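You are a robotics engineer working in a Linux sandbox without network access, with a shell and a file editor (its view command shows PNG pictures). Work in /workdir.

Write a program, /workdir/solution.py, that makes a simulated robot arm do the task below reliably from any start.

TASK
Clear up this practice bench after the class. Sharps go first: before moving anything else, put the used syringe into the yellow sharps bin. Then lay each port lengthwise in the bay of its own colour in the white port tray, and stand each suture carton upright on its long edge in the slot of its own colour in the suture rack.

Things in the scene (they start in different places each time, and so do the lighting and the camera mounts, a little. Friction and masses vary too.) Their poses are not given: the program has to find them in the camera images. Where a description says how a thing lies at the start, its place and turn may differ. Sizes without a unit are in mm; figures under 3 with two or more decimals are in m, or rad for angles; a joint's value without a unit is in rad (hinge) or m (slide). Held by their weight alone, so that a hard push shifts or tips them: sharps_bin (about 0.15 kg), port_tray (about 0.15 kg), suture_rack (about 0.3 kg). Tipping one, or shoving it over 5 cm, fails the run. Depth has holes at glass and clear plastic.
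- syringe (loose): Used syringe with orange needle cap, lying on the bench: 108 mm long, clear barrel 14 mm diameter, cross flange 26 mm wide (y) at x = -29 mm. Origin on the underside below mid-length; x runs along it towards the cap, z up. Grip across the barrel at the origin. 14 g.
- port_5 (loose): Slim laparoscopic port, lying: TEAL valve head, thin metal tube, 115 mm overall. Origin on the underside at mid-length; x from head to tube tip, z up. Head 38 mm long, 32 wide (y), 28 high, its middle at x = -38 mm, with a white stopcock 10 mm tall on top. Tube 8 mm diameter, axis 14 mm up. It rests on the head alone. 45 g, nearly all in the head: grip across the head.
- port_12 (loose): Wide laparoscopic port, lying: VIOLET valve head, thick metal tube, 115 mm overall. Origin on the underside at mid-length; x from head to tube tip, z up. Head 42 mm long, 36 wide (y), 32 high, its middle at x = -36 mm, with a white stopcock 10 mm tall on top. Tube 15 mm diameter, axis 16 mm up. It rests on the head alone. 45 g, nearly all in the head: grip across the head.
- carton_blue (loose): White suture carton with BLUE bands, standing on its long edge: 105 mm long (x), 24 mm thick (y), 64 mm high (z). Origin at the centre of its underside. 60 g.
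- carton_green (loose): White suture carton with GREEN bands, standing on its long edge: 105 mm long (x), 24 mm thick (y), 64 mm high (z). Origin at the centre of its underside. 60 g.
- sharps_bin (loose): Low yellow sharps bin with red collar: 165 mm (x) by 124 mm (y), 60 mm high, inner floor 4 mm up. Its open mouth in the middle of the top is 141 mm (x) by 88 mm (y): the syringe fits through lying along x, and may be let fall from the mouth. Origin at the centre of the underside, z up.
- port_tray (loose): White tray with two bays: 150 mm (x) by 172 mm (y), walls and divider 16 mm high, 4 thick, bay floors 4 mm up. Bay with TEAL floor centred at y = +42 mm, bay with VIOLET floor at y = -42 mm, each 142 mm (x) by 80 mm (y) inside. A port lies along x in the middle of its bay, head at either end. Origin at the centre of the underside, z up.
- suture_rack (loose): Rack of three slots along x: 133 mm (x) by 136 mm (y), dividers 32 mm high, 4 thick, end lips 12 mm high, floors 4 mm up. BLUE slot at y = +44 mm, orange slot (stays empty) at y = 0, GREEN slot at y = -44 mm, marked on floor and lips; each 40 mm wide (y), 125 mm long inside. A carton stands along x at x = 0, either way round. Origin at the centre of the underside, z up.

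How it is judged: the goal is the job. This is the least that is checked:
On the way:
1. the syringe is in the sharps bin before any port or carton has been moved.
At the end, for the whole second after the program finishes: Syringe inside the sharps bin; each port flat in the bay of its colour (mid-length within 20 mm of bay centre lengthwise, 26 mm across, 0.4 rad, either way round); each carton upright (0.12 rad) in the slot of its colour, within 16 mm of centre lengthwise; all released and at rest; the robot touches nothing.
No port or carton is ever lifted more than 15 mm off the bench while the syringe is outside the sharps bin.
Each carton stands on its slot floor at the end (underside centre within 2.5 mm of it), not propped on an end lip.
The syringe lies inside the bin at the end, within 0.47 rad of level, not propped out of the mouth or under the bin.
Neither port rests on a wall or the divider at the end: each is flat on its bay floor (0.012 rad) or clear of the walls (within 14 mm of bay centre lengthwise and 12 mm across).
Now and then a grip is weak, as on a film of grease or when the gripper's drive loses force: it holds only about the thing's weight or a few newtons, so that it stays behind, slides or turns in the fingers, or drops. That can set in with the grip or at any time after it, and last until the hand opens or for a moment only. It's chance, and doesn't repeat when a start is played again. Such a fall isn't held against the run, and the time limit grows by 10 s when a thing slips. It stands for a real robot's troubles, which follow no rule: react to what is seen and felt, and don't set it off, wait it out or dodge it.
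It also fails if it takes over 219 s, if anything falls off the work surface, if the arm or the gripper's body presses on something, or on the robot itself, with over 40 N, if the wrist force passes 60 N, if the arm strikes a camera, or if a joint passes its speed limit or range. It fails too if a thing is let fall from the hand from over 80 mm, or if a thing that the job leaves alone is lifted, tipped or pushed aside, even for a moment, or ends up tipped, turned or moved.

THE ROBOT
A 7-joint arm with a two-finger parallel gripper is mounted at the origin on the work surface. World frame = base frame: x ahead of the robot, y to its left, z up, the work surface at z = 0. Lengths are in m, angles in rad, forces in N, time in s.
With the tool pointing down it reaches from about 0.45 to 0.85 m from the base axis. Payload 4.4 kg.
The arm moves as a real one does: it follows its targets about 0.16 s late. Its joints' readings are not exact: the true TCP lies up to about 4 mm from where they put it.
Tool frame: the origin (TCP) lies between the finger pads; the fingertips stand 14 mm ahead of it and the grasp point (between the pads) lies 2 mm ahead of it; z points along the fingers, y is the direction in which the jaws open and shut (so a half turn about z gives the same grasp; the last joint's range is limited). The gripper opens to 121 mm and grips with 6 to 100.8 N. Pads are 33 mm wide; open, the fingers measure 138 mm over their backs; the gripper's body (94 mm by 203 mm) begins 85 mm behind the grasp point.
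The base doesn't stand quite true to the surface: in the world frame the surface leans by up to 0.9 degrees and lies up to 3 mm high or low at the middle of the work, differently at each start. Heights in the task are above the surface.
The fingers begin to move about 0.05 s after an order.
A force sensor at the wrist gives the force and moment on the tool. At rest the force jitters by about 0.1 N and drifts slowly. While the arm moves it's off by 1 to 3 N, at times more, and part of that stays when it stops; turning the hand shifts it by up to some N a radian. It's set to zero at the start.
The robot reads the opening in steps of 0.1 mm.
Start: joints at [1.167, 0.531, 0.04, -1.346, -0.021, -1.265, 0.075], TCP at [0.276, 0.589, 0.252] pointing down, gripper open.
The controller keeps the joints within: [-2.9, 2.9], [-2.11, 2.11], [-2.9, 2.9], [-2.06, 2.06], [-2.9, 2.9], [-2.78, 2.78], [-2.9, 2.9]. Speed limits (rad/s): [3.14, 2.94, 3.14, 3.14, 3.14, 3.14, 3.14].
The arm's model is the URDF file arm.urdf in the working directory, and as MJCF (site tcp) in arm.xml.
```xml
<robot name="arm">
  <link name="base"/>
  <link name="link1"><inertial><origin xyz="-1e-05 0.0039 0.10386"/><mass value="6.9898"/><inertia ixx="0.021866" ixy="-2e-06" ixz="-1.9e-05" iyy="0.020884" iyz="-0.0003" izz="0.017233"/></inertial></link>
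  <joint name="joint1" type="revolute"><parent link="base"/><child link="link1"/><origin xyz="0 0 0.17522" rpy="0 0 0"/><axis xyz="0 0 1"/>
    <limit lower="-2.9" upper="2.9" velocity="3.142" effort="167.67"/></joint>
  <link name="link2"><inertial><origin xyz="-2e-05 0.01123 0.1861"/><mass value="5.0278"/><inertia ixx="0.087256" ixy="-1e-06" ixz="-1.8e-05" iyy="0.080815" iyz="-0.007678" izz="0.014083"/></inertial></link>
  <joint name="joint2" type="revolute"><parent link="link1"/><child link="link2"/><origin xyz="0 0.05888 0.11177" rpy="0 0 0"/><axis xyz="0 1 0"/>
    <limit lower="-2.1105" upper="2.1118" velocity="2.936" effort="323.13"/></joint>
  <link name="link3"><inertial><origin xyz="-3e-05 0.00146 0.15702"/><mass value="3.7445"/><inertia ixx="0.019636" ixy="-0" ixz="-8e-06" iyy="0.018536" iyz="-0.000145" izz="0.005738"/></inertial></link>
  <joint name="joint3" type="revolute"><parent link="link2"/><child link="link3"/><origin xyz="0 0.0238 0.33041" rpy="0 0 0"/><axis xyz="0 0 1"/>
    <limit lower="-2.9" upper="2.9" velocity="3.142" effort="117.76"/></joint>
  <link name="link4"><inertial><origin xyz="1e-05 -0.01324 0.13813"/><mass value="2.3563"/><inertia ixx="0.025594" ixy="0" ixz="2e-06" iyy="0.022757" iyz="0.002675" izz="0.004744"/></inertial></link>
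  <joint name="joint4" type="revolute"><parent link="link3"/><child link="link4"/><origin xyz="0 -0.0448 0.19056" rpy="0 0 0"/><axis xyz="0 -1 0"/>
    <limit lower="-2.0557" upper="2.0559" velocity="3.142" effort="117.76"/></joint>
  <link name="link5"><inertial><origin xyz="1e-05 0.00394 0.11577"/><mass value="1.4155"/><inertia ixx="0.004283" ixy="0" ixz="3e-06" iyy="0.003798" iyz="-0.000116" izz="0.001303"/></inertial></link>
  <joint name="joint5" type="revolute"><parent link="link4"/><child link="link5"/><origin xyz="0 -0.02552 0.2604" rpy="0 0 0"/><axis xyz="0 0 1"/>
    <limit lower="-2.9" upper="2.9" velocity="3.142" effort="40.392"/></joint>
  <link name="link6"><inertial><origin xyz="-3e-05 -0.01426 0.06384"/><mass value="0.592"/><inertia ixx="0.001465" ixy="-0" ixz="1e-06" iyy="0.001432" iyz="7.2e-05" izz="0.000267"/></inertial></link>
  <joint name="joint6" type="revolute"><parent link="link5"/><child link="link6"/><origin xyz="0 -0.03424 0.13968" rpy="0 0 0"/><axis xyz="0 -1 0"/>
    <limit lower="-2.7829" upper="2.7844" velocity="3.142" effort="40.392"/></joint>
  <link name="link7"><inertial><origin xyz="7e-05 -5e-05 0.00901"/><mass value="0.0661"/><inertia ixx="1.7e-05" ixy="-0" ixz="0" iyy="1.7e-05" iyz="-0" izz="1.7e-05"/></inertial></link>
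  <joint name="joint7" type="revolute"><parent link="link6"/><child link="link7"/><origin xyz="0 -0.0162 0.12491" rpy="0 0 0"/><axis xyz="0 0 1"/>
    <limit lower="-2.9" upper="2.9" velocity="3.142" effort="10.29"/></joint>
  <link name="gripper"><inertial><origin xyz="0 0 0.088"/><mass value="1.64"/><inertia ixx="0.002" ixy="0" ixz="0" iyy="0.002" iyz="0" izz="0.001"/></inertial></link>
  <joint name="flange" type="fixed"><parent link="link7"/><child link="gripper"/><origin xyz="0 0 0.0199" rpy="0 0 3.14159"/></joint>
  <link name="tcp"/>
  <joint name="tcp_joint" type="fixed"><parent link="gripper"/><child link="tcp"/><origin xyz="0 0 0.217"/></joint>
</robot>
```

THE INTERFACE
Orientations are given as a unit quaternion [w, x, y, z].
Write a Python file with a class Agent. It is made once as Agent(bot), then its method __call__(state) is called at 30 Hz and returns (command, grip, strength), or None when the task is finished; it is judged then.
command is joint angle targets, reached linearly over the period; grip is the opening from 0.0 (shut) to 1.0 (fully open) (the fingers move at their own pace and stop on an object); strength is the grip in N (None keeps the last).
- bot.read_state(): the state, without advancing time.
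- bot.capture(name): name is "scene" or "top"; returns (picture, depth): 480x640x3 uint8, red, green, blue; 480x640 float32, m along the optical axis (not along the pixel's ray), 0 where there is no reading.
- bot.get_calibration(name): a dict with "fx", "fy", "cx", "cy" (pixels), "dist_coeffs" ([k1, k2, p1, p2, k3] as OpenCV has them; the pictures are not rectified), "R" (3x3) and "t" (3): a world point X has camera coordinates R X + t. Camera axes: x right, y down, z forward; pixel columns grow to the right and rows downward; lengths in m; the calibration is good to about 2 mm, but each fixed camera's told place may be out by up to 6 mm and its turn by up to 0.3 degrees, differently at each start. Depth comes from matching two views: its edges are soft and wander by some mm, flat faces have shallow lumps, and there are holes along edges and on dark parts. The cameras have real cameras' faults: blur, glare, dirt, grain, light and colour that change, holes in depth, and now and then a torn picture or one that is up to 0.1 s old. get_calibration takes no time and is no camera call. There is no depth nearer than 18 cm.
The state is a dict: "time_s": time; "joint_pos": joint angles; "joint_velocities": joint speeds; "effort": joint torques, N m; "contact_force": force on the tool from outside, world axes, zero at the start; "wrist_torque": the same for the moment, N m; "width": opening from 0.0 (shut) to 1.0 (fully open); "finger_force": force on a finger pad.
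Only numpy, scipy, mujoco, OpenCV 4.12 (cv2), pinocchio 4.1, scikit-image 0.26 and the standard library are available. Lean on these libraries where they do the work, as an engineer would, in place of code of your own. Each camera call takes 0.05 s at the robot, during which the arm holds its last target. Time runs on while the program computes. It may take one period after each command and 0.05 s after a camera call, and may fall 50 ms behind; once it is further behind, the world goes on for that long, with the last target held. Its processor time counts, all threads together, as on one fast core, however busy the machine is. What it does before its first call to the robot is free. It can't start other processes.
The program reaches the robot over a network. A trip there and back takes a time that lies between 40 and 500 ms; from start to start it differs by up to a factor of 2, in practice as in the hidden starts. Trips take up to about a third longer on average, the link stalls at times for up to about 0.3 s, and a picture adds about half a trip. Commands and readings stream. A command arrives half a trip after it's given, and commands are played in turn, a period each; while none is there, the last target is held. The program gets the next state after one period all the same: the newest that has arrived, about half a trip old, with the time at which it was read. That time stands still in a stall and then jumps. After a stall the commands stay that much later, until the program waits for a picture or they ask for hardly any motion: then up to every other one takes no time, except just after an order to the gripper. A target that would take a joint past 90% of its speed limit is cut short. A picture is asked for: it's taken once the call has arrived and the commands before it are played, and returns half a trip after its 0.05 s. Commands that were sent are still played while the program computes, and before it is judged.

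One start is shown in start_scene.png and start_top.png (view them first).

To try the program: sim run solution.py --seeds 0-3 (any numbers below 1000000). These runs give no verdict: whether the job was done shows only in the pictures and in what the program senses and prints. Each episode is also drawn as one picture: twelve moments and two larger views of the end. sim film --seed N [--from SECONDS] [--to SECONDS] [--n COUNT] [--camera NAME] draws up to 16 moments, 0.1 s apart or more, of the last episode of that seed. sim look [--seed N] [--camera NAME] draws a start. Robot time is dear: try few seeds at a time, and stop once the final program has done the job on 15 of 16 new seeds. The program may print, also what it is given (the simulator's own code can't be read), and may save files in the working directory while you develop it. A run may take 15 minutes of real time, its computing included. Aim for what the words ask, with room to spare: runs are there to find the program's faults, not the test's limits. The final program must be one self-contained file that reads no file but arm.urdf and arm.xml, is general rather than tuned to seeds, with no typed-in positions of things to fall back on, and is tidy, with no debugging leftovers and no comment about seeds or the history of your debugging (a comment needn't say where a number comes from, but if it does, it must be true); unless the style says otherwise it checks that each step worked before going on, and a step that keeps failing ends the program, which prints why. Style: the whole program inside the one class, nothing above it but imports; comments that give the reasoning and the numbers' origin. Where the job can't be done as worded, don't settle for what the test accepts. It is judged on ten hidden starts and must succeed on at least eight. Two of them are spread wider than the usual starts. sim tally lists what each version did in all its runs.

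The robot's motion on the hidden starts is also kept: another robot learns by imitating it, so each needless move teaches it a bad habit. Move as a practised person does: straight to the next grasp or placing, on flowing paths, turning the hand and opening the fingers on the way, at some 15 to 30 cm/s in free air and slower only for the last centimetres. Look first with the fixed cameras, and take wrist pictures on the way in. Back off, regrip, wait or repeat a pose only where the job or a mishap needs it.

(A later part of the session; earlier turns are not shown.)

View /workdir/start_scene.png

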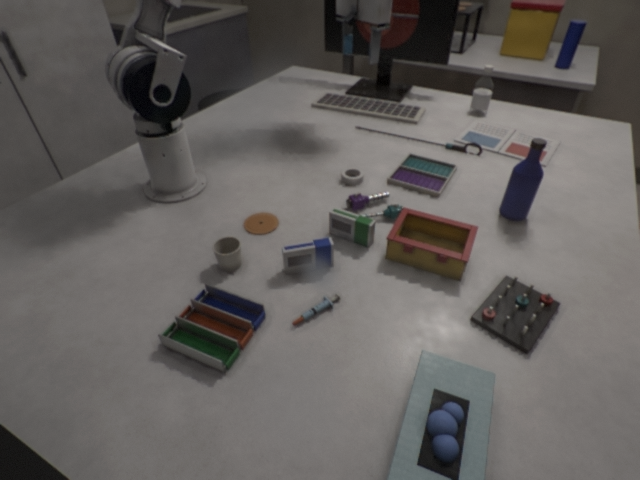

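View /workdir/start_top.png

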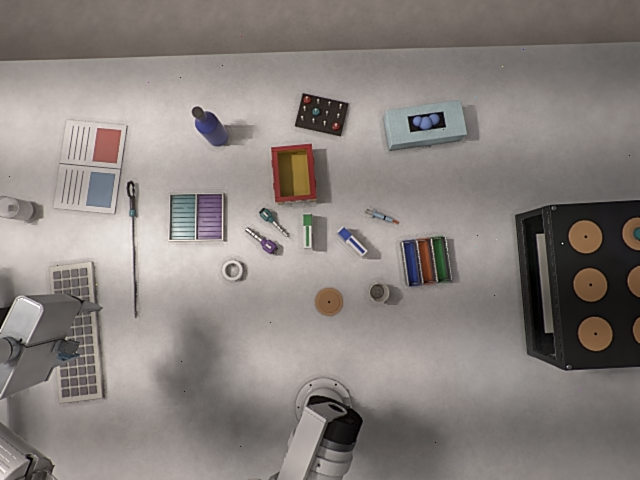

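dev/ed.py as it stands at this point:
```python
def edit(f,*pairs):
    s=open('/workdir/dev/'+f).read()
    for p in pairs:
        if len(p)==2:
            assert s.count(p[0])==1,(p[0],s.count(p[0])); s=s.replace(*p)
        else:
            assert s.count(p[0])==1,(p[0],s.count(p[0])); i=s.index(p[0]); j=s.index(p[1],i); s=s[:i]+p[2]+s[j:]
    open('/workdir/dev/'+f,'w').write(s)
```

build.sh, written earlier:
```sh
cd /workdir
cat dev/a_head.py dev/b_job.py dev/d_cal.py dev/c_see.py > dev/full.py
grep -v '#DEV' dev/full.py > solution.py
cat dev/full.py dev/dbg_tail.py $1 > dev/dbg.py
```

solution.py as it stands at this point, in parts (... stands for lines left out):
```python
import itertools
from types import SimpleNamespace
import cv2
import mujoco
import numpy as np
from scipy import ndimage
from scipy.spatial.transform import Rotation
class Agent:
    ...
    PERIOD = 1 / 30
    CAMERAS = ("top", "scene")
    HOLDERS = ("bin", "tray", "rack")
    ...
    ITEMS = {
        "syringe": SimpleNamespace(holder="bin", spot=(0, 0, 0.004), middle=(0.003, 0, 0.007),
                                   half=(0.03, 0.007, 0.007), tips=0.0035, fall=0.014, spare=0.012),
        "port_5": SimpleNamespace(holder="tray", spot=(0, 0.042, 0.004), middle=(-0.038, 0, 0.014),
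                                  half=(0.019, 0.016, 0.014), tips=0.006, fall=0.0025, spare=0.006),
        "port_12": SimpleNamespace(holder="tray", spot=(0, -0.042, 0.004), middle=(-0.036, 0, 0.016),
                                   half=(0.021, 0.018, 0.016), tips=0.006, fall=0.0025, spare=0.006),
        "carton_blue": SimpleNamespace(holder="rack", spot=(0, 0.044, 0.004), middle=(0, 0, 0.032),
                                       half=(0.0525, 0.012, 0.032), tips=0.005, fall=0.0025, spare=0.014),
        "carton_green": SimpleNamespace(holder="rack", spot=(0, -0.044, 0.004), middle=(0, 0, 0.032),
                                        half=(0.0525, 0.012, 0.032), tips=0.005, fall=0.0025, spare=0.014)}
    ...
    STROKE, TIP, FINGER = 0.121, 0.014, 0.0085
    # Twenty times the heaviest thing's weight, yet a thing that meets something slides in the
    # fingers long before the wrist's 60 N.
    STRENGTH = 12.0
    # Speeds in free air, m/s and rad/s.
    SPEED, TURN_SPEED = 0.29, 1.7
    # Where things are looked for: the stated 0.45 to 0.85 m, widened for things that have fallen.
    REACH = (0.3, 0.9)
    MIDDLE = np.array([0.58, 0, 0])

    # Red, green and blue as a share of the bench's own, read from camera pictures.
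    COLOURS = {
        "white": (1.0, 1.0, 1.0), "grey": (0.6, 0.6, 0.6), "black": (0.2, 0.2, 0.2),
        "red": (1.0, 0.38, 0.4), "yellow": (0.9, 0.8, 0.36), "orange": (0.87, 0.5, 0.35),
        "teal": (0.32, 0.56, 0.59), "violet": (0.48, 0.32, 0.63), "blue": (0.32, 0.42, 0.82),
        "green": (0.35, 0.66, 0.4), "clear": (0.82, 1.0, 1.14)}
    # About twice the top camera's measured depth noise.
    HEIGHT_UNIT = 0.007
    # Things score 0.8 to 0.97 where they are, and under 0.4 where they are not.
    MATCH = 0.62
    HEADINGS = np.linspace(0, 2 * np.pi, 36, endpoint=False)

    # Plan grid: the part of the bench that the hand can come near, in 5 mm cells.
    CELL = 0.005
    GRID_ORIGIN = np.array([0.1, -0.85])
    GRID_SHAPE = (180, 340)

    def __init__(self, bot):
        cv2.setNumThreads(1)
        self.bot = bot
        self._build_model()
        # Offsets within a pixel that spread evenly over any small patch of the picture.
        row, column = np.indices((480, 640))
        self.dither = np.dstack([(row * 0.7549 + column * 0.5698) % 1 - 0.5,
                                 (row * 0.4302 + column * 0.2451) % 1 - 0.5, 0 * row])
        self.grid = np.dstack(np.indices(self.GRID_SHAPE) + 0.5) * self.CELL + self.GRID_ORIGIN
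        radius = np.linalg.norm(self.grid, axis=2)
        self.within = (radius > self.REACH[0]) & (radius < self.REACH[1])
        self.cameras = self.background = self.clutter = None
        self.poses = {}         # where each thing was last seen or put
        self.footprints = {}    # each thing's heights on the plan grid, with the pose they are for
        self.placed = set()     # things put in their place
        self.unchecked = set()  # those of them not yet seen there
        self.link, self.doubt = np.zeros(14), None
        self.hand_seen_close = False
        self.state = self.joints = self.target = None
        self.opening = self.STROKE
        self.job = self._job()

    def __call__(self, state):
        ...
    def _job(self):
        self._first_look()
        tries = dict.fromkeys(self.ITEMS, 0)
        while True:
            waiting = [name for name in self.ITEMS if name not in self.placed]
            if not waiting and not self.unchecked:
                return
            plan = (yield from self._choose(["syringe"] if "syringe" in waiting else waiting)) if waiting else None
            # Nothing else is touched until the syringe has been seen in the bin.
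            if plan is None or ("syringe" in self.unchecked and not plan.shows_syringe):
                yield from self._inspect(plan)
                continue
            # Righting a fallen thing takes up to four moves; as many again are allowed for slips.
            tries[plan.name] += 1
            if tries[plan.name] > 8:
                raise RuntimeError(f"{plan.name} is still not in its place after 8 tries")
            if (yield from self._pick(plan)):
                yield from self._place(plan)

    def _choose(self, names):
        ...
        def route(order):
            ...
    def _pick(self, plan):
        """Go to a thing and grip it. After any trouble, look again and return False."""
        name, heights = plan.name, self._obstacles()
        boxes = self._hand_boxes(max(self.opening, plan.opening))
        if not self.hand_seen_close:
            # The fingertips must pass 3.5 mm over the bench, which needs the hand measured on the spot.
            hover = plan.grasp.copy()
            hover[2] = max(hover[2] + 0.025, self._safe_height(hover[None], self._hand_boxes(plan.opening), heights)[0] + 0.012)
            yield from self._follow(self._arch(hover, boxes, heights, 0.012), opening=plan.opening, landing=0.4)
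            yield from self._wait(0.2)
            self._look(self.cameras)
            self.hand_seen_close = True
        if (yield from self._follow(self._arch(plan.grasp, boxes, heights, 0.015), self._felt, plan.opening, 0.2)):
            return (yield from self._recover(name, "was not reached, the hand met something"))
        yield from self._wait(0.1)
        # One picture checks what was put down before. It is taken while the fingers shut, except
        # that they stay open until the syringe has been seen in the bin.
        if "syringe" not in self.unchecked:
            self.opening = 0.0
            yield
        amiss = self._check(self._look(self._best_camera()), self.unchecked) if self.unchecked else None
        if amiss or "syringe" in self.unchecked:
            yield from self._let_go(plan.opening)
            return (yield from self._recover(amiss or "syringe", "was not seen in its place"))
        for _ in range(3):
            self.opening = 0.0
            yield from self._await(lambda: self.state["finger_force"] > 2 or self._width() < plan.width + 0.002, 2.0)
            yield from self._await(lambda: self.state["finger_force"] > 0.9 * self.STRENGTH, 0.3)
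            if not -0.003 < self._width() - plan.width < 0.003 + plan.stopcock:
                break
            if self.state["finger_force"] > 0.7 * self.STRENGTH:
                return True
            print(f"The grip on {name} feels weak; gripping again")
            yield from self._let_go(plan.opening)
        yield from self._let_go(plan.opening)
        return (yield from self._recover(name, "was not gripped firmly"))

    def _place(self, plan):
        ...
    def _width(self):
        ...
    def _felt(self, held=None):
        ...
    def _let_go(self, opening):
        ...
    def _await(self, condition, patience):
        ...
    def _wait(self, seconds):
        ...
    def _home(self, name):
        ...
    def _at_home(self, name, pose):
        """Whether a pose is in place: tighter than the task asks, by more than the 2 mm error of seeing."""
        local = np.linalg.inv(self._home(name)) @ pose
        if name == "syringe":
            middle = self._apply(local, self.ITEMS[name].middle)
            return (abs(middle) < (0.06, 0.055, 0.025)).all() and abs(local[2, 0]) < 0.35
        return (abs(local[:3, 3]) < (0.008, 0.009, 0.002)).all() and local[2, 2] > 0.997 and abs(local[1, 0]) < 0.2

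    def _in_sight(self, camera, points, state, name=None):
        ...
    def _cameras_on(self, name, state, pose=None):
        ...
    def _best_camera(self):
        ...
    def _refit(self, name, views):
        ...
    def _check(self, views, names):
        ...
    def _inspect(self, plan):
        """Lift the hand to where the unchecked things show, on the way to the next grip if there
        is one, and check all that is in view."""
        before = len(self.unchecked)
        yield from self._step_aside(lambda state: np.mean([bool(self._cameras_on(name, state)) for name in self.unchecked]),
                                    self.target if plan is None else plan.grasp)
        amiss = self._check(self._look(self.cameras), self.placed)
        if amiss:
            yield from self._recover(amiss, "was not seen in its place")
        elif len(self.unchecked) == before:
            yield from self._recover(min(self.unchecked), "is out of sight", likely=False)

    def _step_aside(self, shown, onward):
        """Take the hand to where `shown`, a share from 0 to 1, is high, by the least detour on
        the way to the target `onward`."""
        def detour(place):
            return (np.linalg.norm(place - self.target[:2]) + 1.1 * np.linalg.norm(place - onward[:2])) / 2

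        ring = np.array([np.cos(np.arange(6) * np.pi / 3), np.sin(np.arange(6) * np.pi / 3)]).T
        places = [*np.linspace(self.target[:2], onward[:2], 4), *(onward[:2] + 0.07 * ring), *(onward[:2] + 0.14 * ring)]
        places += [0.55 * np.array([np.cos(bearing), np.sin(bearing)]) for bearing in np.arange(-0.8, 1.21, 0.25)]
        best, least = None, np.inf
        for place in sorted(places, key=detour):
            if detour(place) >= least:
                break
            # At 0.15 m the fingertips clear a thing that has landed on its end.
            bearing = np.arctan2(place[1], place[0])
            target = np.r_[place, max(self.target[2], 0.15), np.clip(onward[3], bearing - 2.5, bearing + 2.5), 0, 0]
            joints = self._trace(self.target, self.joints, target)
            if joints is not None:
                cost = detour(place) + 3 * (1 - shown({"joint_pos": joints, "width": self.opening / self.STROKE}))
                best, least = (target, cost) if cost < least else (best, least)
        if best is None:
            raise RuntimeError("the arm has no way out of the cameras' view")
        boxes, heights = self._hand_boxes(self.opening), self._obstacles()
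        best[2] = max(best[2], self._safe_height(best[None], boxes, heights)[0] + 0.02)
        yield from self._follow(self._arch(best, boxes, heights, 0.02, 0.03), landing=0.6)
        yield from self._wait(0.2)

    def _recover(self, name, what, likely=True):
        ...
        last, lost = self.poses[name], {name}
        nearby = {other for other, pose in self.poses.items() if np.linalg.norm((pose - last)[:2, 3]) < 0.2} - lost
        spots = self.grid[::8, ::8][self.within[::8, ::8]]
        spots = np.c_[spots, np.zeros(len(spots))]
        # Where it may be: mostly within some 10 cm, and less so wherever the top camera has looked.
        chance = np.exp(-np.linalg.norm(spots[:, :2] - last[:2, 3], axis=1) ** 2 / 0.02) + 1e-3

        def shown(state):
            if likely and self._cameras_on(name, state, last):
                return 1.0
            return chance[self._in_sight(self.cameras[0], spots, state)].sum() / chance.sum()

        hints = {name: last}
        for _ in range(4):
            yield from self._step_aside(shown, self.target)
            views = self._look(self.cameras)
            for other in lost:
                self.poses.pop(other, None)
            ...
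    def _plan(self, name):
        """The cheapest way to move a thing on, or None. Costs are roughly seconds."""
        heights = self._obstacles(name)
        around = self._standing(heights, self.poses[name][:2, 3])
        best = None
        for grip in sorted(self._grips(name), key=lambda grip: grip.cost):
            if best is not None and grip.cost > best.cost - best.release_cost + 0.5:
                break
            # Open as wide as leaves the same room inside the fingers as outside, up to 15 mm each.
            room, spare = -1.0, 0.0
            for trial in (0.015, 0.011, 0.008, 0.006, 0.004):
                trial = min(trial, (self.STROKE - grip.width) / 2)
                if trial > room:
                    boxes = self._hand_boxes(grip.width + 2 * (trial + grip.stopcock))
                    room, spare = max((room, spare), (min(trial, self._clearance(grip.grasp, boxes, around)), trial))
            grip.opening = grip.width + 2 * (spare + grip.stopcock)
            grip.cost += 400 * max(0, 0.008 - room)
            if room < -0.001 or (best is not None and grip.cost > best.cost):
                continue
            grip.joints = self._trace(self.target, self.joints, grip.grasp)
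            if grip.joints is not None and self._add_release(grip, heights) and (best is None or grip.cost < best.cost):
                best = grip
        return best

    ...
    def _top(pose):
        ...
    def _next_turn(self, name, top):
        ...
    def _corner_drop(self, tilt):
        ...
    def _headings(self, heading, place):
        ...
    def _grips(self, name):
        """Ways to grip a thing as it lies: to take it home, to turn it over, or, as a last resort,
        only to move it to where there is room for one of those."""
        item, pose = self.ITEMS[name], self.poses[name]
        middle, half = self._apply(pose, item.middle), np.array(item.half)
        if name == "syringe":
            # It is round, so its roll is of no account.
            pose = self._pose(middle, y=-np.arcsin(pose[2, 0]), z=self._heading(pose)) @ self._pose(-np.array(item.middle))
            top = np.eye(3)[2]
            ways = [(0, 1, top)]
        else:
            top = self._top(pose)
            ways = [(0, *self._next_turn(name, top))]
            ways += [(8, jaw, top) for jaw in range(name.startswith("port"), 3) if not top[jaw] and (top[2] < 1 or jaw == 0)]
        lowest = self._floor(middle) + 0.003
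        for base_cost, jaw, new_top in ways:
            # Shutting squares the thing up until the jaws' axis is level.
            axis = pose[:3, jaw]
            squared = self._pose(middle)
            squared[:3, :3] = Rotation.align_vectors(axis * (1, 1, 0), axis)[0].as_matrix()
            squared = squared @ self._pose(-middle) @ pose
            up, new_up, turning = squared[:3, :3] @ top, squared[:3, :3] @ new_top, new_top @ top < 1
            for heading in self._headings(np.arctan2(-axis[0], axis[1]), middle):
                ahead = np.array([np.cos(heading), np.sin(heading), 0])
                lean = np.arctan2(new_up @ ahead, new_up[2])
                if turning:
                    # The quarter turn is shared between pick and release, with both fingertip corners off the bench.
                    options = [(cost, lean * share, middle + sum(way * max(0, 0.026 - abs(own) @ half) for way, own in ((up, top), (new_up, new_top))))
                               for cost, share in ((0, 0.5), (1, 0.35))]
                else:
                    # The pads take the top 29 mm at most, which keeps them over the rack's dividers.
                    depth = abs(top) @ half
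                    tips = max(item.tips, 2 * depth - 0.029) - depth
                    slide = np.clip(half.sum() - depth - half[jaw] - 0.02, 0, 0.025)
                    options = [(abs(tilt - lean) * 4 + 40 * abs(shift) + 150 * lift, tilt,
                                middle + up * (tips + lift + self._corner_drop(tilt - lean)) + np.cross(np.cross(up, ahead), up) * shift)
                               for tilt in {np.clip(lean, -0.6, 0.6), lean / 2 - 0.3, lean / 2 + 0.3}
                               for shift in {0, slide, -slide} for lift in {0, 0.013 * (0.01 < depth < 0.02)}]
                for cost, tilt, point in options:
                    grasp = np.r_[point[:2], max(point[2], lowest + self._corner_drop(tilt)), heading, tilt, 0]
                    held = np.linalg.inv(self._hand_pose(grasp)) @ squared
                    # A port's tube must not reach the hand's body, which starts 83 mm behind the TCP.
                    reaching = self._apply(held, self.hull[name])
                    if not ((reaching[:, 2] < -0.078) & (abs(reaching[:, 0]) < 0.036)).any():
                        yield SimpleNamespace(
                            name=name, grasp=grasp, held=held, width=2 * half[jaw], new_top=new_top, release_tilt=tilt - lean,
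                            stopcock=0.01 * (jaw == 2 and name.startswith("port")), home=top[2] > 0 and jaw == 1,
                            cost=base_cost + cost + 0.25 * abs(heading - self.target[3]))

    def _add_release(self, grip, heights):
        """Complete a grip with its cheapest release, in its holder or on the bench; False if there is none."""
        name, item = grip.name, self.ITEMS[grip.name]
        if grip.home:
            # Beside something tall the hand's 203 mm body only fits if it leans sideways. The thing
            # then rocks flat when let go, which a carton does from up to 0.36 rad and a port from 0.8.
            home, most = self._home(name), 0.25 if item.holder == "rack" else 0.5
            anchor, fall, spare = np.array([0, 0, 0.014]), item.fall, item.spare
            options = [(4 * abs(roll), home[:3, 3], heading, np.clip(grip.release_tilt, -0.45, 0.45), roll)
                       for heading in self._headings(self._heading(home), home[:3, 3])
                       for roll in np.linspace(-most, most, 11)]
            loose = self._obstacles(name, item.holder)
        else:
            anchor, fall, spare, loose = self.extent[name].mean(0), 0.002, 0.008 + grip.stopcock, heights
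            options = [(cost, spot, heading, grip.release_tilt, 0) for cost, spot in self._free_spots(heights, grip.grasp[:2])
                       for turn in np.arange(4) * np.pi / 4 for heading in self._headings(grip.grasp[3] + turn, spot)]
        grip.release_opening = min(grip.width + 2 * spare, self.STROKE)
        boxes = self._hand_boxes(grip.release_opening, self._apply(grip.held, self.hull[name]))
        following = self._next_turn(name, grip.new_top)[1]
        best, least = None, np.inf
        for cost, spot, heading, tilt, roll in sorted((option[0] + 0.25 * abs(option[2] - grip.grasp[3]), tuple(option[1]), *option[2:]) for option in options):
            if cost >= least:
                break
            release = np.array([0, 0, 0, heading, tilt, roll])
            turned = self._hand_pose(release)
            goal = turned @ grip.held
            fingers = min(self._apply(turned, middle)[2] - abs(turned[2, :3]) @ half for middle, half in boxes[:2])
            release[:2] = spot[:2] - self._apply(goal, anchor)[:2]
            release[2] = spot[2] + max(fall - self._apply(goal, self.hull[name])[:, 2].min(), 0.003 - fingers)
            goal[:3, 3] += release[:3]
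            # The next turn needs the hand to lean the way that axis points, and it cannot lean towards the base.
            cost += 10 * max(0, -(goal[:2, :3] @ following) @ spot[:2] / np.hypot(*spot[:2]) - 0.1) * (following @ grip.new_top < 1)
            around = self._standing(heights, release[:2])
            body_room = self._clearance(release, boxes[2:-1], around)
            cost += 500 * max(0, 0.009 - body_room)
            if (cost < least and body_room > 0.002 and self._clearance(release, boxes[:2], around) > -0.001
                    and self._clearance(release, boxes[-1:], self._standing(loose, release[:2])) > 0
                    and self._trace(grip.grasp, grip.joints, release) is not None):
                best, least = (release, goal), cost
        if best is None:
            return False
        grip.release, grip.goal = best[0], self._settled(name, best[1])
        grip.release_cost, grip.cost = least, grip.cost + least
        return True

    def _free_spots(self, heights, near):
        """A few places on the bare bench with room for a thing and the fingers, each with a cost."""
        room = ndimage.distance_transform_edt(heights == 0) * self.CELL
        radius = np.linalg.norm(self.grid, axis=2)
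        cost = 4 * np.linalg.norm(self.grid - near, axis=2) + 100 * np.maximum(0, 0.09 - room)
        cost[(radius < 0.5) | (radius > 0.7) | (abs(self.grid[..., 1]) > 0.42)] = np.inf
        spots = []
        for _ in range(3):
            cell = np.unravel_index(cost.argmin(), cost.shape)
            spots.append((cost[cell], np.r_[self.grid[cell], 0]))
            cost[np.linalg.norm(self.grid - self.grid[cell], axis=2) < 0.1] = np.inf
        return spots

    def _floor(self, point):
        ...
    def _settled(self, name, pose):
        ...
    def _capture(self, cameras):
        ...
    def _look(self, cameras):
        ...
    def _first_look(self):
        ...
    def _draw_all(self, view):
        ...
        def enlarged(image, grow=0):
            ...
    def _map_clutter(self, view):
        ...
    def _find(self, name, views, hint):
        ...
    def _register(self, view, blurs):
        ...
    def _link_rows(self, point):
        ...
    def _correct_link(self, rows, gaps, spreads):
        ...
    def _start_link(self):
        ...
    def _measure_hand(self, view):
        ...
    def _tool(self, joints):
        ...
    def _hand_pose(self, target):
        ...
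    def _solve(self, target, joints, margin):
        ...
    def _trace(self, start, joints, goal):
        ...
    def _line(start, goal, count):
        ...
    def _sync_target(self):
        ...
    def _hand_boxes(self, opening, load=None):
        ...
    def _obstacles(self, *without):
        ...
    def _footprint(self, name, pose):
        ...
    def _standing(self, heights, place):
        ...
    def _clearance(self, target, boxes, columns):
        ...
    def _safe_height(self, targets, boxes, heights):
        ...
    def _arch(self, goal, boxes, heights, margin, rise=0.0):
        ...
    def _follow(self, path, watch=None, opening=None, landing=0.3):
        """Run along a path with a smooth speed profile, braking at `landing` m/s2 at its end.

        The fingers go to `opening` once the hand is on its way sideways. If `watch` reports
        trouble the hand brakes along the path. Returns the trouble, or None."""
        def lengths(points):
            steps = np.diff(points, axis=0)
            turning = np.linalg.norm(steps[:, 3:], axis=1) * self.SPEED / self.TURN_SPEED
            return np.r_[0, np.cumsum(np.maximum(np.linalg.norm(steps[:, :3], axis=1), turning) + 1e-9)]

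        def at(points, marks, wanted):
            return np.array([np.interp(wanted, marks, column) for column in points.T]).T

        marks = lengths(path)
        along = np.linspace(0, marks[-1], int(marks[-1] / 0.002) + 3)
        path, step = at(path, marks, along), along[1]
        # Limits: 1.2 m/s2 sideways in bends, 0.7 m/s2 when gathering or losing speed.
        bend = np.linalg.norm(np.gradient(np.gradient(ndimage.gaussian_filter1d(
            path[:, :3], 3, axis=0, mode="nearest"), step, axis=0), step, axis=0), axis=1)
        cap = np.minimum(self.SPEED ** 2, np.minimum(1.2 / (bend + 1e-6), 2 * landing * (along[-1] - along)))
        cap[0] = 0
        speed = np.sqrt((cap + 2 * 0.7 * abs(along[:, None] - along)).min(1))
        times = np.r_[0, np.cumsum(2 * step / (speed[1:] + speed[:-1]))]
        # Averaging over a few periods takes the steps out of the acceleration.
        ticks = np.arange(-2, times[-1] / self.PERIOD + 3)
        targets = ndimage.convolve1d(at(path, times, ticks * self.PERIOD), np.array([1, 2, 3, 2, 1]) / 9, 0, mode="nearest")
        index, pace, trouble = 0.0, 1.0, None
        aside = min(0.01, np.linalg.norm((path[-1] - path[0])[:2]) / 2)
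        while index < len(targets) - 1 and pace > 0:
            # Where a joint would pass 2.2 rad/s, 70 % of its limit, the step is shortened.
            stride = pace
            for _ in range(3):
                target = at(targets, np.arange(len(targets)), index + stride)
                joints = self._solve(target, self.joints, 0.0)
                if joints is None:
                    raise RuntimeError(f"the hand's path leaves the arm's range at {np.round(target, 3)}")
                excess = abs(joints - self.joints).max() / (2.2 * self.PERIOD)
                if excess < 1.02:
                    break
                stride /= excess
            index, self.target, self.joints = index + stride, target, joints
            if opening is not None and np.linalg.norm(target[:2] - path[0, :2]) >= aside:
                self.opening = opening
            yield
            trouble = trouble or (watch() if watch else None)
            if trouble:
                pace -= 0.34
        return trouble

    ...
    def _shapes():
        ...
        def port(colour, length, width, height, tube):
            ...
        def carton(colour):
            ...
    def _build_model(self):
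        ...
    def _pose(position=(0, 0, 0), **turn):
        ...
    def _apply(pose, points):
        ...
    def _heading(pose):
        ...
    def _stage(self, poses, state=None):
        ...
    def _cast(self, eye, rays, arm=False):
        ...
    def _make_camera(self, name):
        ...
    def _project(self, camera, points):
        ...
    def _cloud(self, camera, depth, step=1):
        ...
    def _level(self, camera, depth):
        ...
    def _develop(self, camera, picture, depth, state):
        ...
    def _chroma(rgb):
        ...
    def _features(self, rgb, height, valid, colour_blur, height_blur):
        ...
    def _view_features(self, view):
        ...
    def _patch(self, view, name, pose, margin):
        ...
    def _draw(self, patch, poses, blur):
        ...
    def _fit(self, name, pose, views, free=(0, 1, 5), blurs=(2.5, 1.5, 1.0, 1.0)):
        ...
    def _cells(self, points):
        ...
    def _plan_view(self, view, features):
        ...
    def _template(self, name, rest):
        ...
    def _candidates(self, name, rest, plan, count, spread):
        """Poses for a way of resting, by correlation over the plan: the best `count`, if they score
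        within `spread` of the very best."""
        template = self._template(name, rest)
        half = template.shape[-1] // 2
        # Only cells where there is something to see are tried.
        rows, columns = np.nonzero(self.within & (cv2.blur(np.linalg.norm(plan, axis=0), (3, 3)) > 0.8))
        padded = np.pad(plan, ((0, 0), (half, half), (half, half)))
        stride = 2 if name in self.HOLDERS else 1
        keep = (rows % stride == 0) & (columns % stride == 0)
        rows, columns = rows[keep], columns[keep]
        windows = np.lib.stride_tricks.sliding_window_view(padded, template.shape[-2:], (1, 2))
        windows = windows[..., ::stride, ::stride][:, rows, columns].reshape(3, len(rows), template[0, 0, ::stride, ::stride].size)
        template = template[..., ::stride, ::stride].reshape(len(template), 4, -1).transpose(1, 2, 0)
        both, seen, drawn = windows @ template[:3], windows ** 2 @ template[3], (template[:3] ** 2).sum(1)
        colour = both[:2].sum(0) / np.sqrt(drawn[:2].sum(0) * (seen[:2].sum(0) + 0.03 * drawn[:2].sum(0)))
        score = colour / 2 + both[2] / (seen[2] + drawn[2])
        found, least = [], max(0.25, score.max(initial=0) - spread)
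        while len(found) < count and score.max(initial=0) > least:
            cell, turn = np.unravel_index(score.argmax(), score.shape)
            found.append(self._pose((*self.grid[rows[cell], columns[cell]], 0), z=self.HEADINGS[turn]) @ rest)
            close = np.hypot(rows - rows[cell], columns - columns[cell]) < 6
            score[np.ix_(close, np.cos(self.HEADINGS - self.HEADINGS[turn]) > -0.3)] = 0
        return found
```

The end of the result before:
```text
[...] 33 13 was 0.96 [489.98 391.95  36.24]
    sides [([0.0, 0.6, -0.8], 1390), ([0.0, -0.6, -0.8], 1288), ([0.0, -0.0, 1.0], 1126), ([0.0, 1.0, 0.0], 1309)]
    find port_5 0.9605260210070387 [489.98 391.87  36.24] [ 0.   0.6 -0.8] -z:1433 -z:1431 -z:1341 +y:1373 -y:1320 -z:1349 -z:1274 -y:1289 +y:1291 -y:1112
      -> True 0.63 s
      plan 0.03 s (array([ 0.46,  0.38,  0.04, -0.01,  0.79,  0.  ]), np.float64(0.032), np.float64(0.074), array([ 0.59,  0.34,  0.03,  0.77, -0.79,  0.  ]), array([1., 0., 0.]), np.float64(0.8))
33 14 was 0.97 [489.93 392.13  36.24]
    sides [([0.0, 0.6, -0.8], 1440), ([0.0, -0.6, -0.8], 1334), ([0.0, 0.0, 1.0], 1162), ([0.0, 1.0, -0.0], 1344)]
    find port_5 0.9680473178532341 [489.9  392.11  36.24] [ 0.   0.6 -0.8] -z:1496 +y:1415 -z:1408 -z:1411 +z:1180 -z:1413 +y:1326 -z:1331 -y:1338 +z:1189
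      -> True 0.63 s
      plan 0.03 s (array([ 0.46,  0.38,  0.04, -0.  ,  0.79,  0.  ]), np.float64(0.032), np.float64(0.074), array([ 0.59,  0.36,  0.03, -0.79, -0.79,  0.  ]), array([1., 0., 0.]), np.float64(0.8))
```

```bash
cd /workdir && sh dev/build.sh && wc -l solution.py && awk 'length>120{print FILENAME":"FNR": "length": "$0}' solution.py; python -m pyflakes solution.py 2>&1 | head
```

```text
1369 solution.py
solution.py:148: 122:                 plan.cost += min(route(order) for order in itertools.permutations(names) if order[0] == name) / self.SPEED
solution.py:165: 128:             hover[2] = max(hover[2] + 0.025, self._safe_height(hover[None], self._hand_boxes(plan.opening), heights)[0] + 0.012)
solution.py:333: 124:         yield from self._step_aside(lambda state: np.mean([bool(self._cameras_on(name, state)) for name in self.unchecked]),
solution.py:348: 121:         places = [*np.linspace(self.target[:2], onward[:2], 4), *(onward[:2] + 0.07 * ring), *(onward[:2] + 0.14 * ring)]
solution.py:414: 127:         return np.linalg.norm(self._apply(pose - other, self.extent[name].mean(0))) < 0.02 and pose[2, :3] @ other[2, :3] > 0.8
solution.py:443: 128:             if room < -0.001 or spare < 0.002 or self._lowest(grip.grasp, boxes[2:]) < 0.01 or (best and grip.cost > best.cost):
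solution.py:507: 151:                     options = [(cost, lean * share, middle + sum(way * max(0, 0.026 - abs(own) @ half) for way, own in ((up, top), (new_up, new_top))))
solution.py:515: 137:                                 middle + up * (tips + lift + self._corner_drop(tilt - lean)) + np.cross(np.cross(up, ahead), up) * shift)
solution.py:525: 126:                             name=name, grasp=grasp, held=held, width=2 * half[jaw], new_top=new_top, release_tilt=tilt - lean,
solution.py:543: 126:             options = [(cost, spot, heading, grip.release_tilt, 0) for cost, spot in self._free_spots(heights, grip.grasp[:2])
solution.py:549: 160:         for cost, spot, heading, tilt, roll in sorted((option[0] + 0.25 * abs(option[2] - grip.grasp[3]), tuple(option[1]), *option[2:]) for option in options):
solution.py:555: 135:             release[2] = spot[2] + max(fall - self._apply(goal, self.hull[name])[:, 2].min(), 0.003 - self._lowest(release, boxes[:2]))
solution.py:557: 132:             cost += 10 * max(0, -(goal[:2, :3] @ following) @ spot[:2] / np.hypot(*spot[:2]) - 0.1) * (following @ grip.new_top < 1)
solution.py:585: 122:         return 0.004 * any((abs(self._apply(np.linalg.inv(self.poses[name]), point)) < self.extent[name].max(0))[:2].all()
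solution.py:659: 122:         return cv2.dilate(cv2.resize(mask, (640, 480), interpolation=cv2.INTER_NEAREST), np.ones((2 * grow + 1,) * 2)) > 0
solution.py:724: 132:         fits = sorted((self._fit(name, pose, views, (0, 1, 2, 5), (3, 2.5, 2, 1.5)) for pose in starts), key=lambda fit: -fit.worth)
solution.py:753: 147:             if fit.score > 0.8 and self._in_sight(camera, self._apply(fit.pose, self.extent[name].mean(0)[None]), view.state, (name, fit.pose))[0]:
solution.py:906: 121:         boxes = [((0, side * (opening + self.FINGER) / 2, -0.035), (0.0165, self.FINGER / 2, 0.049)) for side in (-1, 1)]
solution.py:946: 134:             near = columns[(abs(columns[:, :2] - centre[:2]) < span[:2] + 0.02).all(1) & (columns[:, 2] > centre[2] - span[2] - 0.02)]
solution.py:948: 140:             points = np.vstack([np.minimum(near, (np.inf, np.inf, centre[2] + level * span[2])) for level in (-1, -0.8, -0.55, -0.25, 0.2)])
solution.py:1009: 124:         targets = ndimage.convolve1d(at(path, times, ticks * self.PERIOD), np.array([1, 2, 3, 2, 1]) / 9, 0, mode="nearest")
solution.py:1041: 132:             return [(colour, -51.5, neck - 3, -side, side, 5, height - 5), (colour, -51.5, neck - 3, 5 - side, side - 5, 0, height),
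solution.py:1100: 122:                     body.add_geom(type=kinds.mjGEOM_CYLINDER, size=[radius, 0, 0], fromto=[x0, 0, z, x1, 0, z], rgba=rgba)
solution.py:1165: 132:         return SimpleNamespace(name=name, matrix=matrix, lens=lens, rays=rays, told=pose, pose=pose.copy(), gain=1.0, unmapped=None,
solution.py:1166: 121:                                back_rgb=np.ones((480, 640, 3), np.float32), back_height=np.zeros((480, 640), np.float32))
solution.py:1358: 131:         windows = windows[..., ::stride, ::stride][:, rows, columns].reshape(3, len(rows), template[0, 0, ::stride, ::stride].size)
```

```bash
cd /workdir && python - <<'E'
import sys; sys.path.insert(0,'dev')
from ed import edit
edit('a_head.py',
('''    MIDDLE = np.array([0.58, 0, 0])
''','''    # The middle of the work, about which small corrections of turn and scale are taken.
    MIDDLE = np.array([0.58, 0, 0])
'''),
('''Things in plain view score 0.86 or more, and down to 0.7 when half hidden or
    # behind dirt on the lens; but so can a pose that is only partly right.''','''Things in plain view mostly score over 0.85, and down to 0.7 when half hidden
    # or behind dirt on the lens; but so can a pose that is only partly right.'''),
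('''    HEADINGS = np''','''    # The search tries every 10 degrees, which is close enough for the fit to finish.
    HEADINGS = np'''),
('''        self.link, self.doubt = np.zeros(14), None
''','''        self.link, self.doubt = np.zeros(14), None  # bench-to-arm corrections and their covariance
'''))
edit('b_job.py',
('''                plan.cost += min(route(order) for order in itertools.permutations(names) if order[0] == name) / self.SPEED
''','''                rounds = [order for order in itertools.permutations(names) if order[0] == name]
                plan.cost += min(map(route, rounds)) / self.SPEED
                # Hiding the bin with the arm would cost a separate look, some 2 s.
'''),
('''            hover[2] = max(hover[2] + 0.025, self._safe_height(hover[None], self._hand_boxes(plan.opening), heights)[0] + 0.012)
''','''            safe = self._safe_height(hover[None], self._hand_boxes(plan.opening), heights)[0]
            hover[2] = max(hover[2] + 0.025, safe + 0.012)
'''),
('''        before = len(self.unchecked)
        yield from self._step_aside(lambda state: np.mean([bool(self._cameras_on(name, state)) for name in self.unchecked]),
                                    self.target if plan is None else plan.grasp)
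''','''        def shown(state):
            return np.mean([bool(self._cameras_on(name, state)) for name in self.unchecked])

        before = len(self.unchecked)
        yield from self._step_aside(shown, self.target if plan is None else plan.grasp)
'''),
('''        places = [*np.linspace(self.target[:2], onward[:2], 4), *(onward[:2] + 0.07 * ring), *(onward[:2] + 0.14 * ring)]
''','''        # Tried: along the way, round its end, and on an arc across the whole work.
        places = [*np.linspace(self.target[:2], onward[:2], 4), *(onward[:2] + np.vstack([0.07 * ring, 0.14 * ring]))]
'''),
('''        return np.linalg.norm(self._apply(pose - other, self.extent[name].mean(0))) < 0.02 and pose[2, :3] @ other[2, :3] > 0.8
''','''        shift = self._apply(pose - other, self.extent[name].mean(0))
        return np.linalg.norm(shift) < 0.02 and pose[2, :3] @ other[2, :3] > 0.8
'''),
('''            if room < -0.001 or spare < 0.002 or self._lowest(grip.grasp, boxes[2:]) < 0.01 or (best and grip.cost > best.cost):
                continue
''','''            fits = room >= -0.001 and spare >= 0.002 and self._lowest(grip.grasp, boxes[2:]) >= 0.01
            if not fits or (best is not None and grip.cost > best.cost):
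                continue
'''),
('''            grip.cost += 400 * max(0, 0.008 - room)
''','''            # Under 8 mm of room is a risk, worth going to another thing first to avoid.
            grip.cost += 400 * max(0, 0.008 - room)
'''),
('''"""Whether a pose is in place: tighter than the task asks, by more than the 2 mm error of seeing."""''',
 '''"""Whether a pose is in place. The bounds are tighter than the task's, to allow for errors of seeing."""'''),
('''                    # The quarter turn is shared between pick and release, with both fingertip corners off the bench.
                    options = [(cost, lean * share, middle + sum(way * max(0, 0.026 - abs(own) @ half) for way, own in ((up, top), (new_up, new_top))))
                               for cost, share in ((0, 0.5), (1, 0.35))]
''','''                    # The quarter turn is shared between pick and release. Holding 26 mm over the
                    # underside, before and after, keeps both fingertip corners off the bench.
                    point = middle + sum(way * max(0, 0.026 - abs(own) @ half)
                                         for way, own in ((up, top), (new_up, new_top)))
                    options = [(0, lean * 0.5, point), (1, lean * 0.35, point)]
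'''),
('''                    options = [(abs(tilt - lean) * 4 + 40 * abs(shift) + 150 * lift, tilt,
                                middle + up * (tips + lift + self._corner_drop(tilt - lean)) + np.cross(np.cross(up, ahead), up) * shift)
''','''                    # Square on the middle is best; leaning, sliding along or holding higher may find room.
                    along = np.cross(np.cross(up, ahead), up)
                    options = [(abs(tilt - lean) * 4 + 40 * abs(shift) + 150 * lift, tilt,
                                middle + up * (tips + lift + self._corner_drop(tilt - lean)) + along * shift)
'''),
('''                            name=name, grasp=grasp, held=held, width=2 * half[jaw], new_top=new_top, release_tilt=tilt - lean,
                            slack=slack, home=top[2] > 0 and jaw == 1,
''','''                            name=name, grasp=grasp, held=held, width=2 * half[jaw], slack=slack,
                            new_top=new_top, release_tilt=tilt - lean, home=top[2] > 0 and jaw == 1,
'''),
('''            options = [(cost, spot, heading, grip.release_tilt, 0) for cost, spot in self._free_spots(heights, grip.grasp[:2])
''','''            options = [(cost, spot, heading, grip.release_tilt, 0)
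                       for cost, spot in self._free_spots(heights, grip.grasp[:2])
'''),
('''        best, least = None, np.inf
        for cost, spot, heading, tilt, roll in sorted((option[0] + 0.25 * abs(option[2] - grip.grasp[3]), tuple(option[1]), *option[2:]) for option in options):
''','''        options = sorted((cost + 0.25 * abs(heading - grip.grasp[3]), tuple(spot), heading, tilt, roll)
                         for cost, spot, heading, tilt, roll in options)
        best, least = None, np.inf
        for cost, spot, heading, tilt, roll in options:
'''),
('''            release[2] = spot[2] + max(fall - self._apply(goal, self.hull[name])[:, 2].min(), 0.003 - self._lowest(release, boxes[:2]))
            # The next turn needs the hand to lean the way that axis points, and it cannot lean towards the base.
            cost += 10 * max(0, -(goal[:2, :3] @ following) @ spot[:2] / np.hypot(*spot[:2]) - 0.1) * (following @ grip.new_top < 1)
''','''            underside = self._apply(goal, self.hull[name])[:, 2].min()
            release[2] = spot[2] + max(fall - underside, 0.003 - self._lowest(release, boxes[:2]))
            if following @ grip.new_top < 1:
                # The next turn needs the hand to lean the way that axis points, and it cannot lean towards the base.
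                cost += 10 * max(0, -(goal[:2, :3] @ following) @ spot[:2] / np.hypot(*spot[:2]) - 0.1)
'''),
('''        return 0.004 * any((abs(self._apply(np.linalg.inv(self.poses[name]), point)) < self.extent[name].max(0))[:2].all()
                           for name in self.HOLDERS if name in self.poses)
''','''        for name in set(self.HOLDERS) & set(self.poses):
            if (abs(self._apply(np.linalg.inv(self.poses[name]), point)) < self.extent[name].max(0))[:2].all():
                return 0.004
        return 0.0
'''),
('''        return cv2.dilate(cv2.resize(mask, (640, 480), interpolation=cv2.INTER_NEAREST), np.ones((2 * grow + 1,) * 2)) > 0
''','''        mask = cv2.resize(mask, (640, 480), interpolation=cv2.INTER_NEAREST)
        return cv2.dilate(mask, np.ones((2 * grow + 1,) * 2)) > 0
'''),
('''        fits = sorted((self._fit(name, pose, views, (0, 1, 2, 5), (3, 2.5, 2, 1.5)) for pose in starts), key=lambda fit: -fit.worth)
''','''        fits = [self._fit(name, pose, views, (0, 1, 2, 5), (3, 2.5, 2, 1.5)) for pose in starts]
        fits.sort(key=lambda fit: -fit.worth)
'''),
('''        room = ndimage.distance_transform_edt(heights == 0) * self.CELL
        radius = np.linalg.norm(self.grid, axis=2)
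''','''        room = ndimage.distance_transform_edt(heights == 0) * self.CELL
        radius = np.linalg.norm(self.grid, axis=2)
        # 90 mm takes in the open fingers' 69 mm half width; the ring is where the hand can lean freely.
'''),
('''        # Righting''','''        # Righting''') if False else ('''        for _ in range(3):
            self.opening = 0.0
''','''        # A sound grip shows the thing's stated width and nearly the ordered force.
        for _ in range(3):
            self.opening = 0.0
'''))
edit('d_cal.py',
('''            if fit.score > 0.8 and self._in_sight(camera, self._apply(fit.pose, self.extent[name].mean(0)[None]), view.state, (name, fit.pose))[0]:
''','''            centre = self._apply(fit.pose, self.extent[name].mean(0)[None])
            if fit.score > 0.8 and self._in_sight(camera, centre, view.state, (name, fit.pose))[0]:
'''),
('''        boxes = [((0, side * (opening + self.FINGER) / 2, -0.035), (0.0165, self.FINGER / 2, 0.049)) for side in (-1, 1)]
''','''        aside = (opening + self.FINGER) / 2
        boxes = [((0, side * aside, -0.035), (0.0165, self.FINGER / 2, 0.049)) for side in (-1, 1)]
'''),
('''            near = columns[(abs(columns[:, :2] - centre[:2]) < span[:2] + 0.02).all(1) & (columns[:, 2] > centre[2] - span[2] - 0.02)]
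''','''            near = columns[(abs(columns[:, :2] - centre[:2]) < span[:2] + 0.02).all(1)
                           & (columns[:, 2] > centre[2] - span[2] - 0.02)]
'''),
('''            points = np.vstack([np.minimum(near, (np.inf, np.inf, centre[2] + level * span[2])) for level in (-1, -0.8, -0.55, -0.25, 0.2)])
''','''            points = np.vstack([np.minimum(near, (np.inf, np.inf, centre[2] + level * span[2]))
                                for level in (-1, -0.8, -0.55, -0.25, 0.2)])
'''),
('''        targets = ndimage.convolve1d(at(path, times, ticks * self.PERIOD), np.array([1, 2, 3, 2, 1]) / 9, 0, mode="nearest")
''','''        targets = at(path, times, ticks * self.PERIOD)
        targets = ndimage.convolve1d(targets, np.array([1, 2, 3, 2, 1]) / 9, 0, mode="nearest")
'''),
('2.2 rad/s, 70 % of its limit,','2.2 rad/s, 75 % of the lowest limit,'))
edit('c_see.py',
('''            return [(colour, -51.5, neck - 3, -side, side, 5, height - 5), (colour, -51.5, neck - 3, 5 - side, side - 5, 0, height),
''','''            return [(colour, -51.5, neck - 3, -side, side, 5, height - 5),
                    (colour, -51.5, neck - 3, 5 - side, side - 5, 0, height),
'''),
('''size=[radius, 0, 0], fromto=[x0, 0, z, x1, 0, z], rgba=rgba)''','''size=[radius, 0, 0], rgba=rgba,
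                                  fromto=[x0, 0, z, x1, 0, z])'''),
('''        return SimpleNamespace(name=name, matrix=matrix, lens=lens, rays=rays, told=pose, pose=pose.copy(), gain=1.0, unmapped=None,
                               back_rgb=np.ones((480, 640, 3), np.float32), back_height=np.zeros((480, 640), np.float32))
''','''        return SimpleNamespace(name=name, matrix=matrix, lens=lens, rays=rays, told=pose, pose=pose.copy(), gain=1.0,
                               back_rgb=np.ones((480, 640, 3), np.float32),
                               back_height=np.zeros((480, 640), np.float32), unmapped=None)
'''),
('''        windows = windows[..., ::stride, ::stride][:, rows, columns].reshape(3, len(rows), template[0, 0, ::stride, ::stride].size)
        template = template[..., ::stride, ::stride].reshape(len(template), 4, -1).transpose(1, 2, 0)
''','''        template = template[..., ::stride, ::stride].reshape(len(template), 4, -1).transpose(1, 2, 0)
        windows = windows[..., ::stride, ::stride][:, rows, columns].reshape(3, len(rows), template.shape[1])
'''))
E
sh dev/build.sh; awk 'length>120{print FNR": "length": "$0}' solution.py; python dev/fake.py 0 16 | grep  "time\|Giv\|Trace"; python dev/replay.py 32 34 | grep -v "sides\|find" | cut -c1-150; rm -f data/g_*
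```

```text
  time 31.3 [0.91 0.41 1.21 0.59 0.93 0.44 2.08] [1.18] zmax 0.18
  time 30.9 [0.93 0.44 1.21 0.57 0.93 0.55 2.12] [0.99] zmax 0.13
  time 31.4 [1.12 0.6  1.64 0.72 1.59 0.49 2.23] [1.11] zmax 0.13
  time 32.3 [1.09 0.47 1.21 0.59 1.17 0.52 1.75] [1.] zmax 0.14
  time 34.2 [1.21 0.58 1.27 0.83 1.16 0.48 1.6 ] [1.13] zmax 0.14
  time 32.4 [1.02 0.69 1.45 0.83 1.7  0.52 2.2 ] [1.15] zmax 0.15
  time 32.0 [0.73 0.41 1.21 0.57 0.85 0.5  1.88] [1.14] zmax 0.15
  time 30.7 [1.28 0.57 1.42 0.72 1.38 0.44 2.21] [1.22] zmax 0.12
  time 32.0 [0.97 0.42 1.21 1.18 1.1  1.57 2.02] [1.19 0.08 0.08 0.08 0.08] zmax 0.15
  time 32.4 [0.99 0.42 1.21 0.74 0.74 0.52 1.98] [1.21 0.08 0.07 0.08 0.07] zmax 0.14
  time 30.9 [1.29 0.58 1.22 0.76 1.23 0.5  1.85] [1.14] zmax 0.16
  time 31.1 [1.05 0.45 1.31 0.66 1.21 0.51 1.85] [1.15] zmax 0.13
  time 32.4 [0.94 0.69 1.55 0.57 1.63 0.52 1.85] [1.11] zmax 0.13
  time 32.6 [0.86 0.47 1.21 0.88 0.83 0.47 1.53] [1.15] zmax 0.15
  time 34.8 [1.3  1.02 1.63 0.66 1.89 0.68 1.34] [1.07] zmax 0.16
  time 30.8 [1.11 0.73 1.35 0.46 1.51 0.55 1.97] [1.05] zmax 0.16
/workdir/data/g_1799220121572042.pkl
32 2 was 0.81 [650.72 -53.75   4.2 ]
      -> True 0.38 s
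      plan 0.05 s (array([ 0.65, -0.06,  0.02, -0.95,  0.  ,  0.  ]), np.float64(0.014), np.float64(0.03), array([ 0.7 , -0.05,  0.04, -0.05,  0.  ,  
32 2 was 0.88 [655.52 153.52  -0.  ]
      -> True 0.60 s
      plan 0.01 s (array([0.69, 0.17, 0.02, 0.67, 0.  , 0.  ]), np.float64(0.032), np.float64(0.062), array([ 0.55, -0.23,  0.03,  0.06,  0.  ,  0.  ]
32 3 was 0.98 [480.9  184.63  10.89]
      -> True 0.62 s
      plan 0.03 s (array([ 0.48,  0.2 ,  0.04, -1.34, -0.52,  0.  ]), np.float64(0.105), np.float64(0.121), array([ 0.5 ,  0.13,  0.03, -1.34,  0.52, 
32 3 was 0.93 [493.02 258.61   0.  ]
      -> False 0.56 s
32 4 was 0.97 [481.69 148.67   0.2 ]
      -> True 0.26 s
      plan 0.01 s (array([0.48, 0.15, 0.05, 0.27, 0.  , 0.  ]), np.float64(0.024), np.float64(0.054), array([0.46, 0.43, 0.06, 0.  , 0.  , 0.  ]), arr
32 5 was 0.97 [490.12 261.07  -0.  ]
      -> True 0.48 s
      plan 0.01 s (array([0.45, 0.26, 0.02, 0.11, 0.  , 0.  ]), np.float64(0.036), np.float64(0.058), array([ 0.48, -0.32,  0.03,  0.06,  0.  ,  0.  ]
32 7 was 0.93 [555.69  11.42  18.  ]
      -> True 0.60 s
      plan 0.11 s (array([ 0.52,  0.01,  0.03, -0.42,  0.79,  0.  ]), np.float64(0.032), np.float64(0.082), array([ 0.51,  0.  ,  0.03,  1.16, -0.79, 
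32 9 was 0.95 [500.78  17.65  57.5 ]
      -> True 0.65 s
      plan 0.09 s (array([ 0.52,  0.01,  0.03, -0.42,  0.55,  0.  ]), np.float64(0.036), np.float64(0.086), array([ 0.53, -0.06,  0.03,  1.15, -1.02, 
32 10 was 0.95 [518.47 -92.66  -0.  ]
      -> True 0.57 s
      plan 0.02 s (array([ 0.53, -0.06,  0.02,  1.2 ,  0.  ,  0.  ]), np.float64(0.036), np.float64(0.066), array([ 0.55, -0.32,  0.03,  0.06,  0.  , 
32 12 was 0.99 [ 666.97 -234.82    0.2 ]
      -> True 0.79 s
      plan 0.01 s (array([ 0.67, -0.23,  0.05,  1.06, -0.  ,  0.  ]), np.float64(0.024), np.float64(0.054), array([0.46, 0.52, 0.06, 0.  , 0.  , 0.  ]
32 14 was 0.9 [624.16 138.98  32.24]
      -> True 0.67 s
      plan 0.07 s (array([ 0.65,  0.12,  0.03, -0.58, -0.55,  0.  ]), np.float64(0.032), np.float64(0.082), array([0.64, 0.14, 0.03, 1.78, 1.02, 0.  ]
32 14 was 0.96 [691.84 -52.27   0.  ]
      -> True 1.31 s
32 15 was 0.88 [634.99 134.73  57.5 ]
      -> True 0.57 s
      plan 0.04 s (array([ 0.65,  0.12,  0.03,  2.42, -0.55,  0.  ]), np.float64(0.032), np.float64(0.082), array([0.68, 0.1 , 0.03, 2.42, 1.02, 0.  ]
32 16 was 0.92 [652.41 126.02   0.  ]
      -> True 0.65 s
      plan 0.01 s (array([ 0.68,  0.1 ,  0.02,  2.45, -0.  ,  0.  ]), np.float64(0.032), np.float64(0.062), array([ 0.47, -0.24,  0.03,  0.06,  0.  , 
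/workdir/data/g_1799220132461382.pkl
    first syringe [0.81] 0.8095597530820581
34 2 was 0.91 [ 577.31 -112.63    0.2 ]
      -> True 0.35 s
      plan 0.03 s (array([ 0.58, -0.12,  0.02,  1.31,  0.  ,  0.  ]), np.float64(0.014), np.float64(0.044), array([ 0.7 , -0.06,  0.04,  0.05,  0.  , 
34 4 was 0.98 [524.04 238.23  47.46]
      -> True 0.69 s
      plan 0.18 s (array([ 0.51,  0.21,  0.03,  1.04, -0.63,  0.  ]), np.float64(0.105), np.float64(0.121), array([0.58, 0.11, 0.02, 1.83, 0.03, 0.  ]
34 4 was 0.94 [580.76 228.6    0.  ]
      -> True 0.70 s
      plan 0.25 s (array([ 0.52,  0.24,  0.05, -1.87, -0.69,  0.  ]), np.float64(0.115), np.float64(0.121), array([0.65, 0.23, 0.05, 0.49, 0.09, 0.  ]
34 5 was 0.98 [573.89 143.43  12.2 ]
      -> True 0.52 s
      plan 0.03 s (array([ 0.58,  0.11,  0.03, -1.29,  0.79,  0.  ]), np.float64(0.105), np.float64(0.121), array([ 0.58,  0.13,  0.03, -1.29, -0.79, 
34 6 was 0.99 [583.69 111.43   0.2 ]
      -> True 0.42 s
      plan 0.01 s (array([ 0.58,  0.11,  0.05,  0.25, -0.  ,  0.  ]), np.float64(0.024), np.float64(0.054), array([0.54, 0.46, 0.06, 0.06, 0.  , 0.  ]
34 8 was 0.96 [ 480.31 -130.55    0.  ]
      -> True 0.69 s
      plan 0.01 s (array([ 0.44, -0.12,  0.02, -0.2 , -0.  ,  0.  ]), np.float64(0.032), np.float64(0.062), array([ 0.45, -0.38,  0.03,  0.12,  0.  , 
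34 10 was 0.98 [ 607.4  -166.21   12.2 ]
      -> True 0.73 s
      plan 0.03 s (array([ 0.58, -0.17,  0.03,  0.16, -0.55,  0.  ]), np.float64(0.105), np.float64(0.121), array([ 0.56, -0.2 ,  0.03, -1.41,  1.02, 
34 11 was 0.99 [ 558.05 -188.09    0.2 ]
      -> True 0.30 s
      plan 0.02 s (array([ 0.56, -0.19,  0.05,  0.16,  0.  ,  0.  ]), np.float64(0.024), np.float64(0.054), array([0.55, 0.37, 0.06, 0.06, 0.  , 0.  ]
34 13 was 0.97 [568.26 219.19   0.  ]
      -> True 0.60 s
      plan 0.03 s (array([ 0.54,  0.24,  0.02, -0.52, -0.  ,  0.  ]), np.float64(0.036), np.float64(0.066), array([ 0.47, -0.46,  0.03,  0.12,  0.  ,
```

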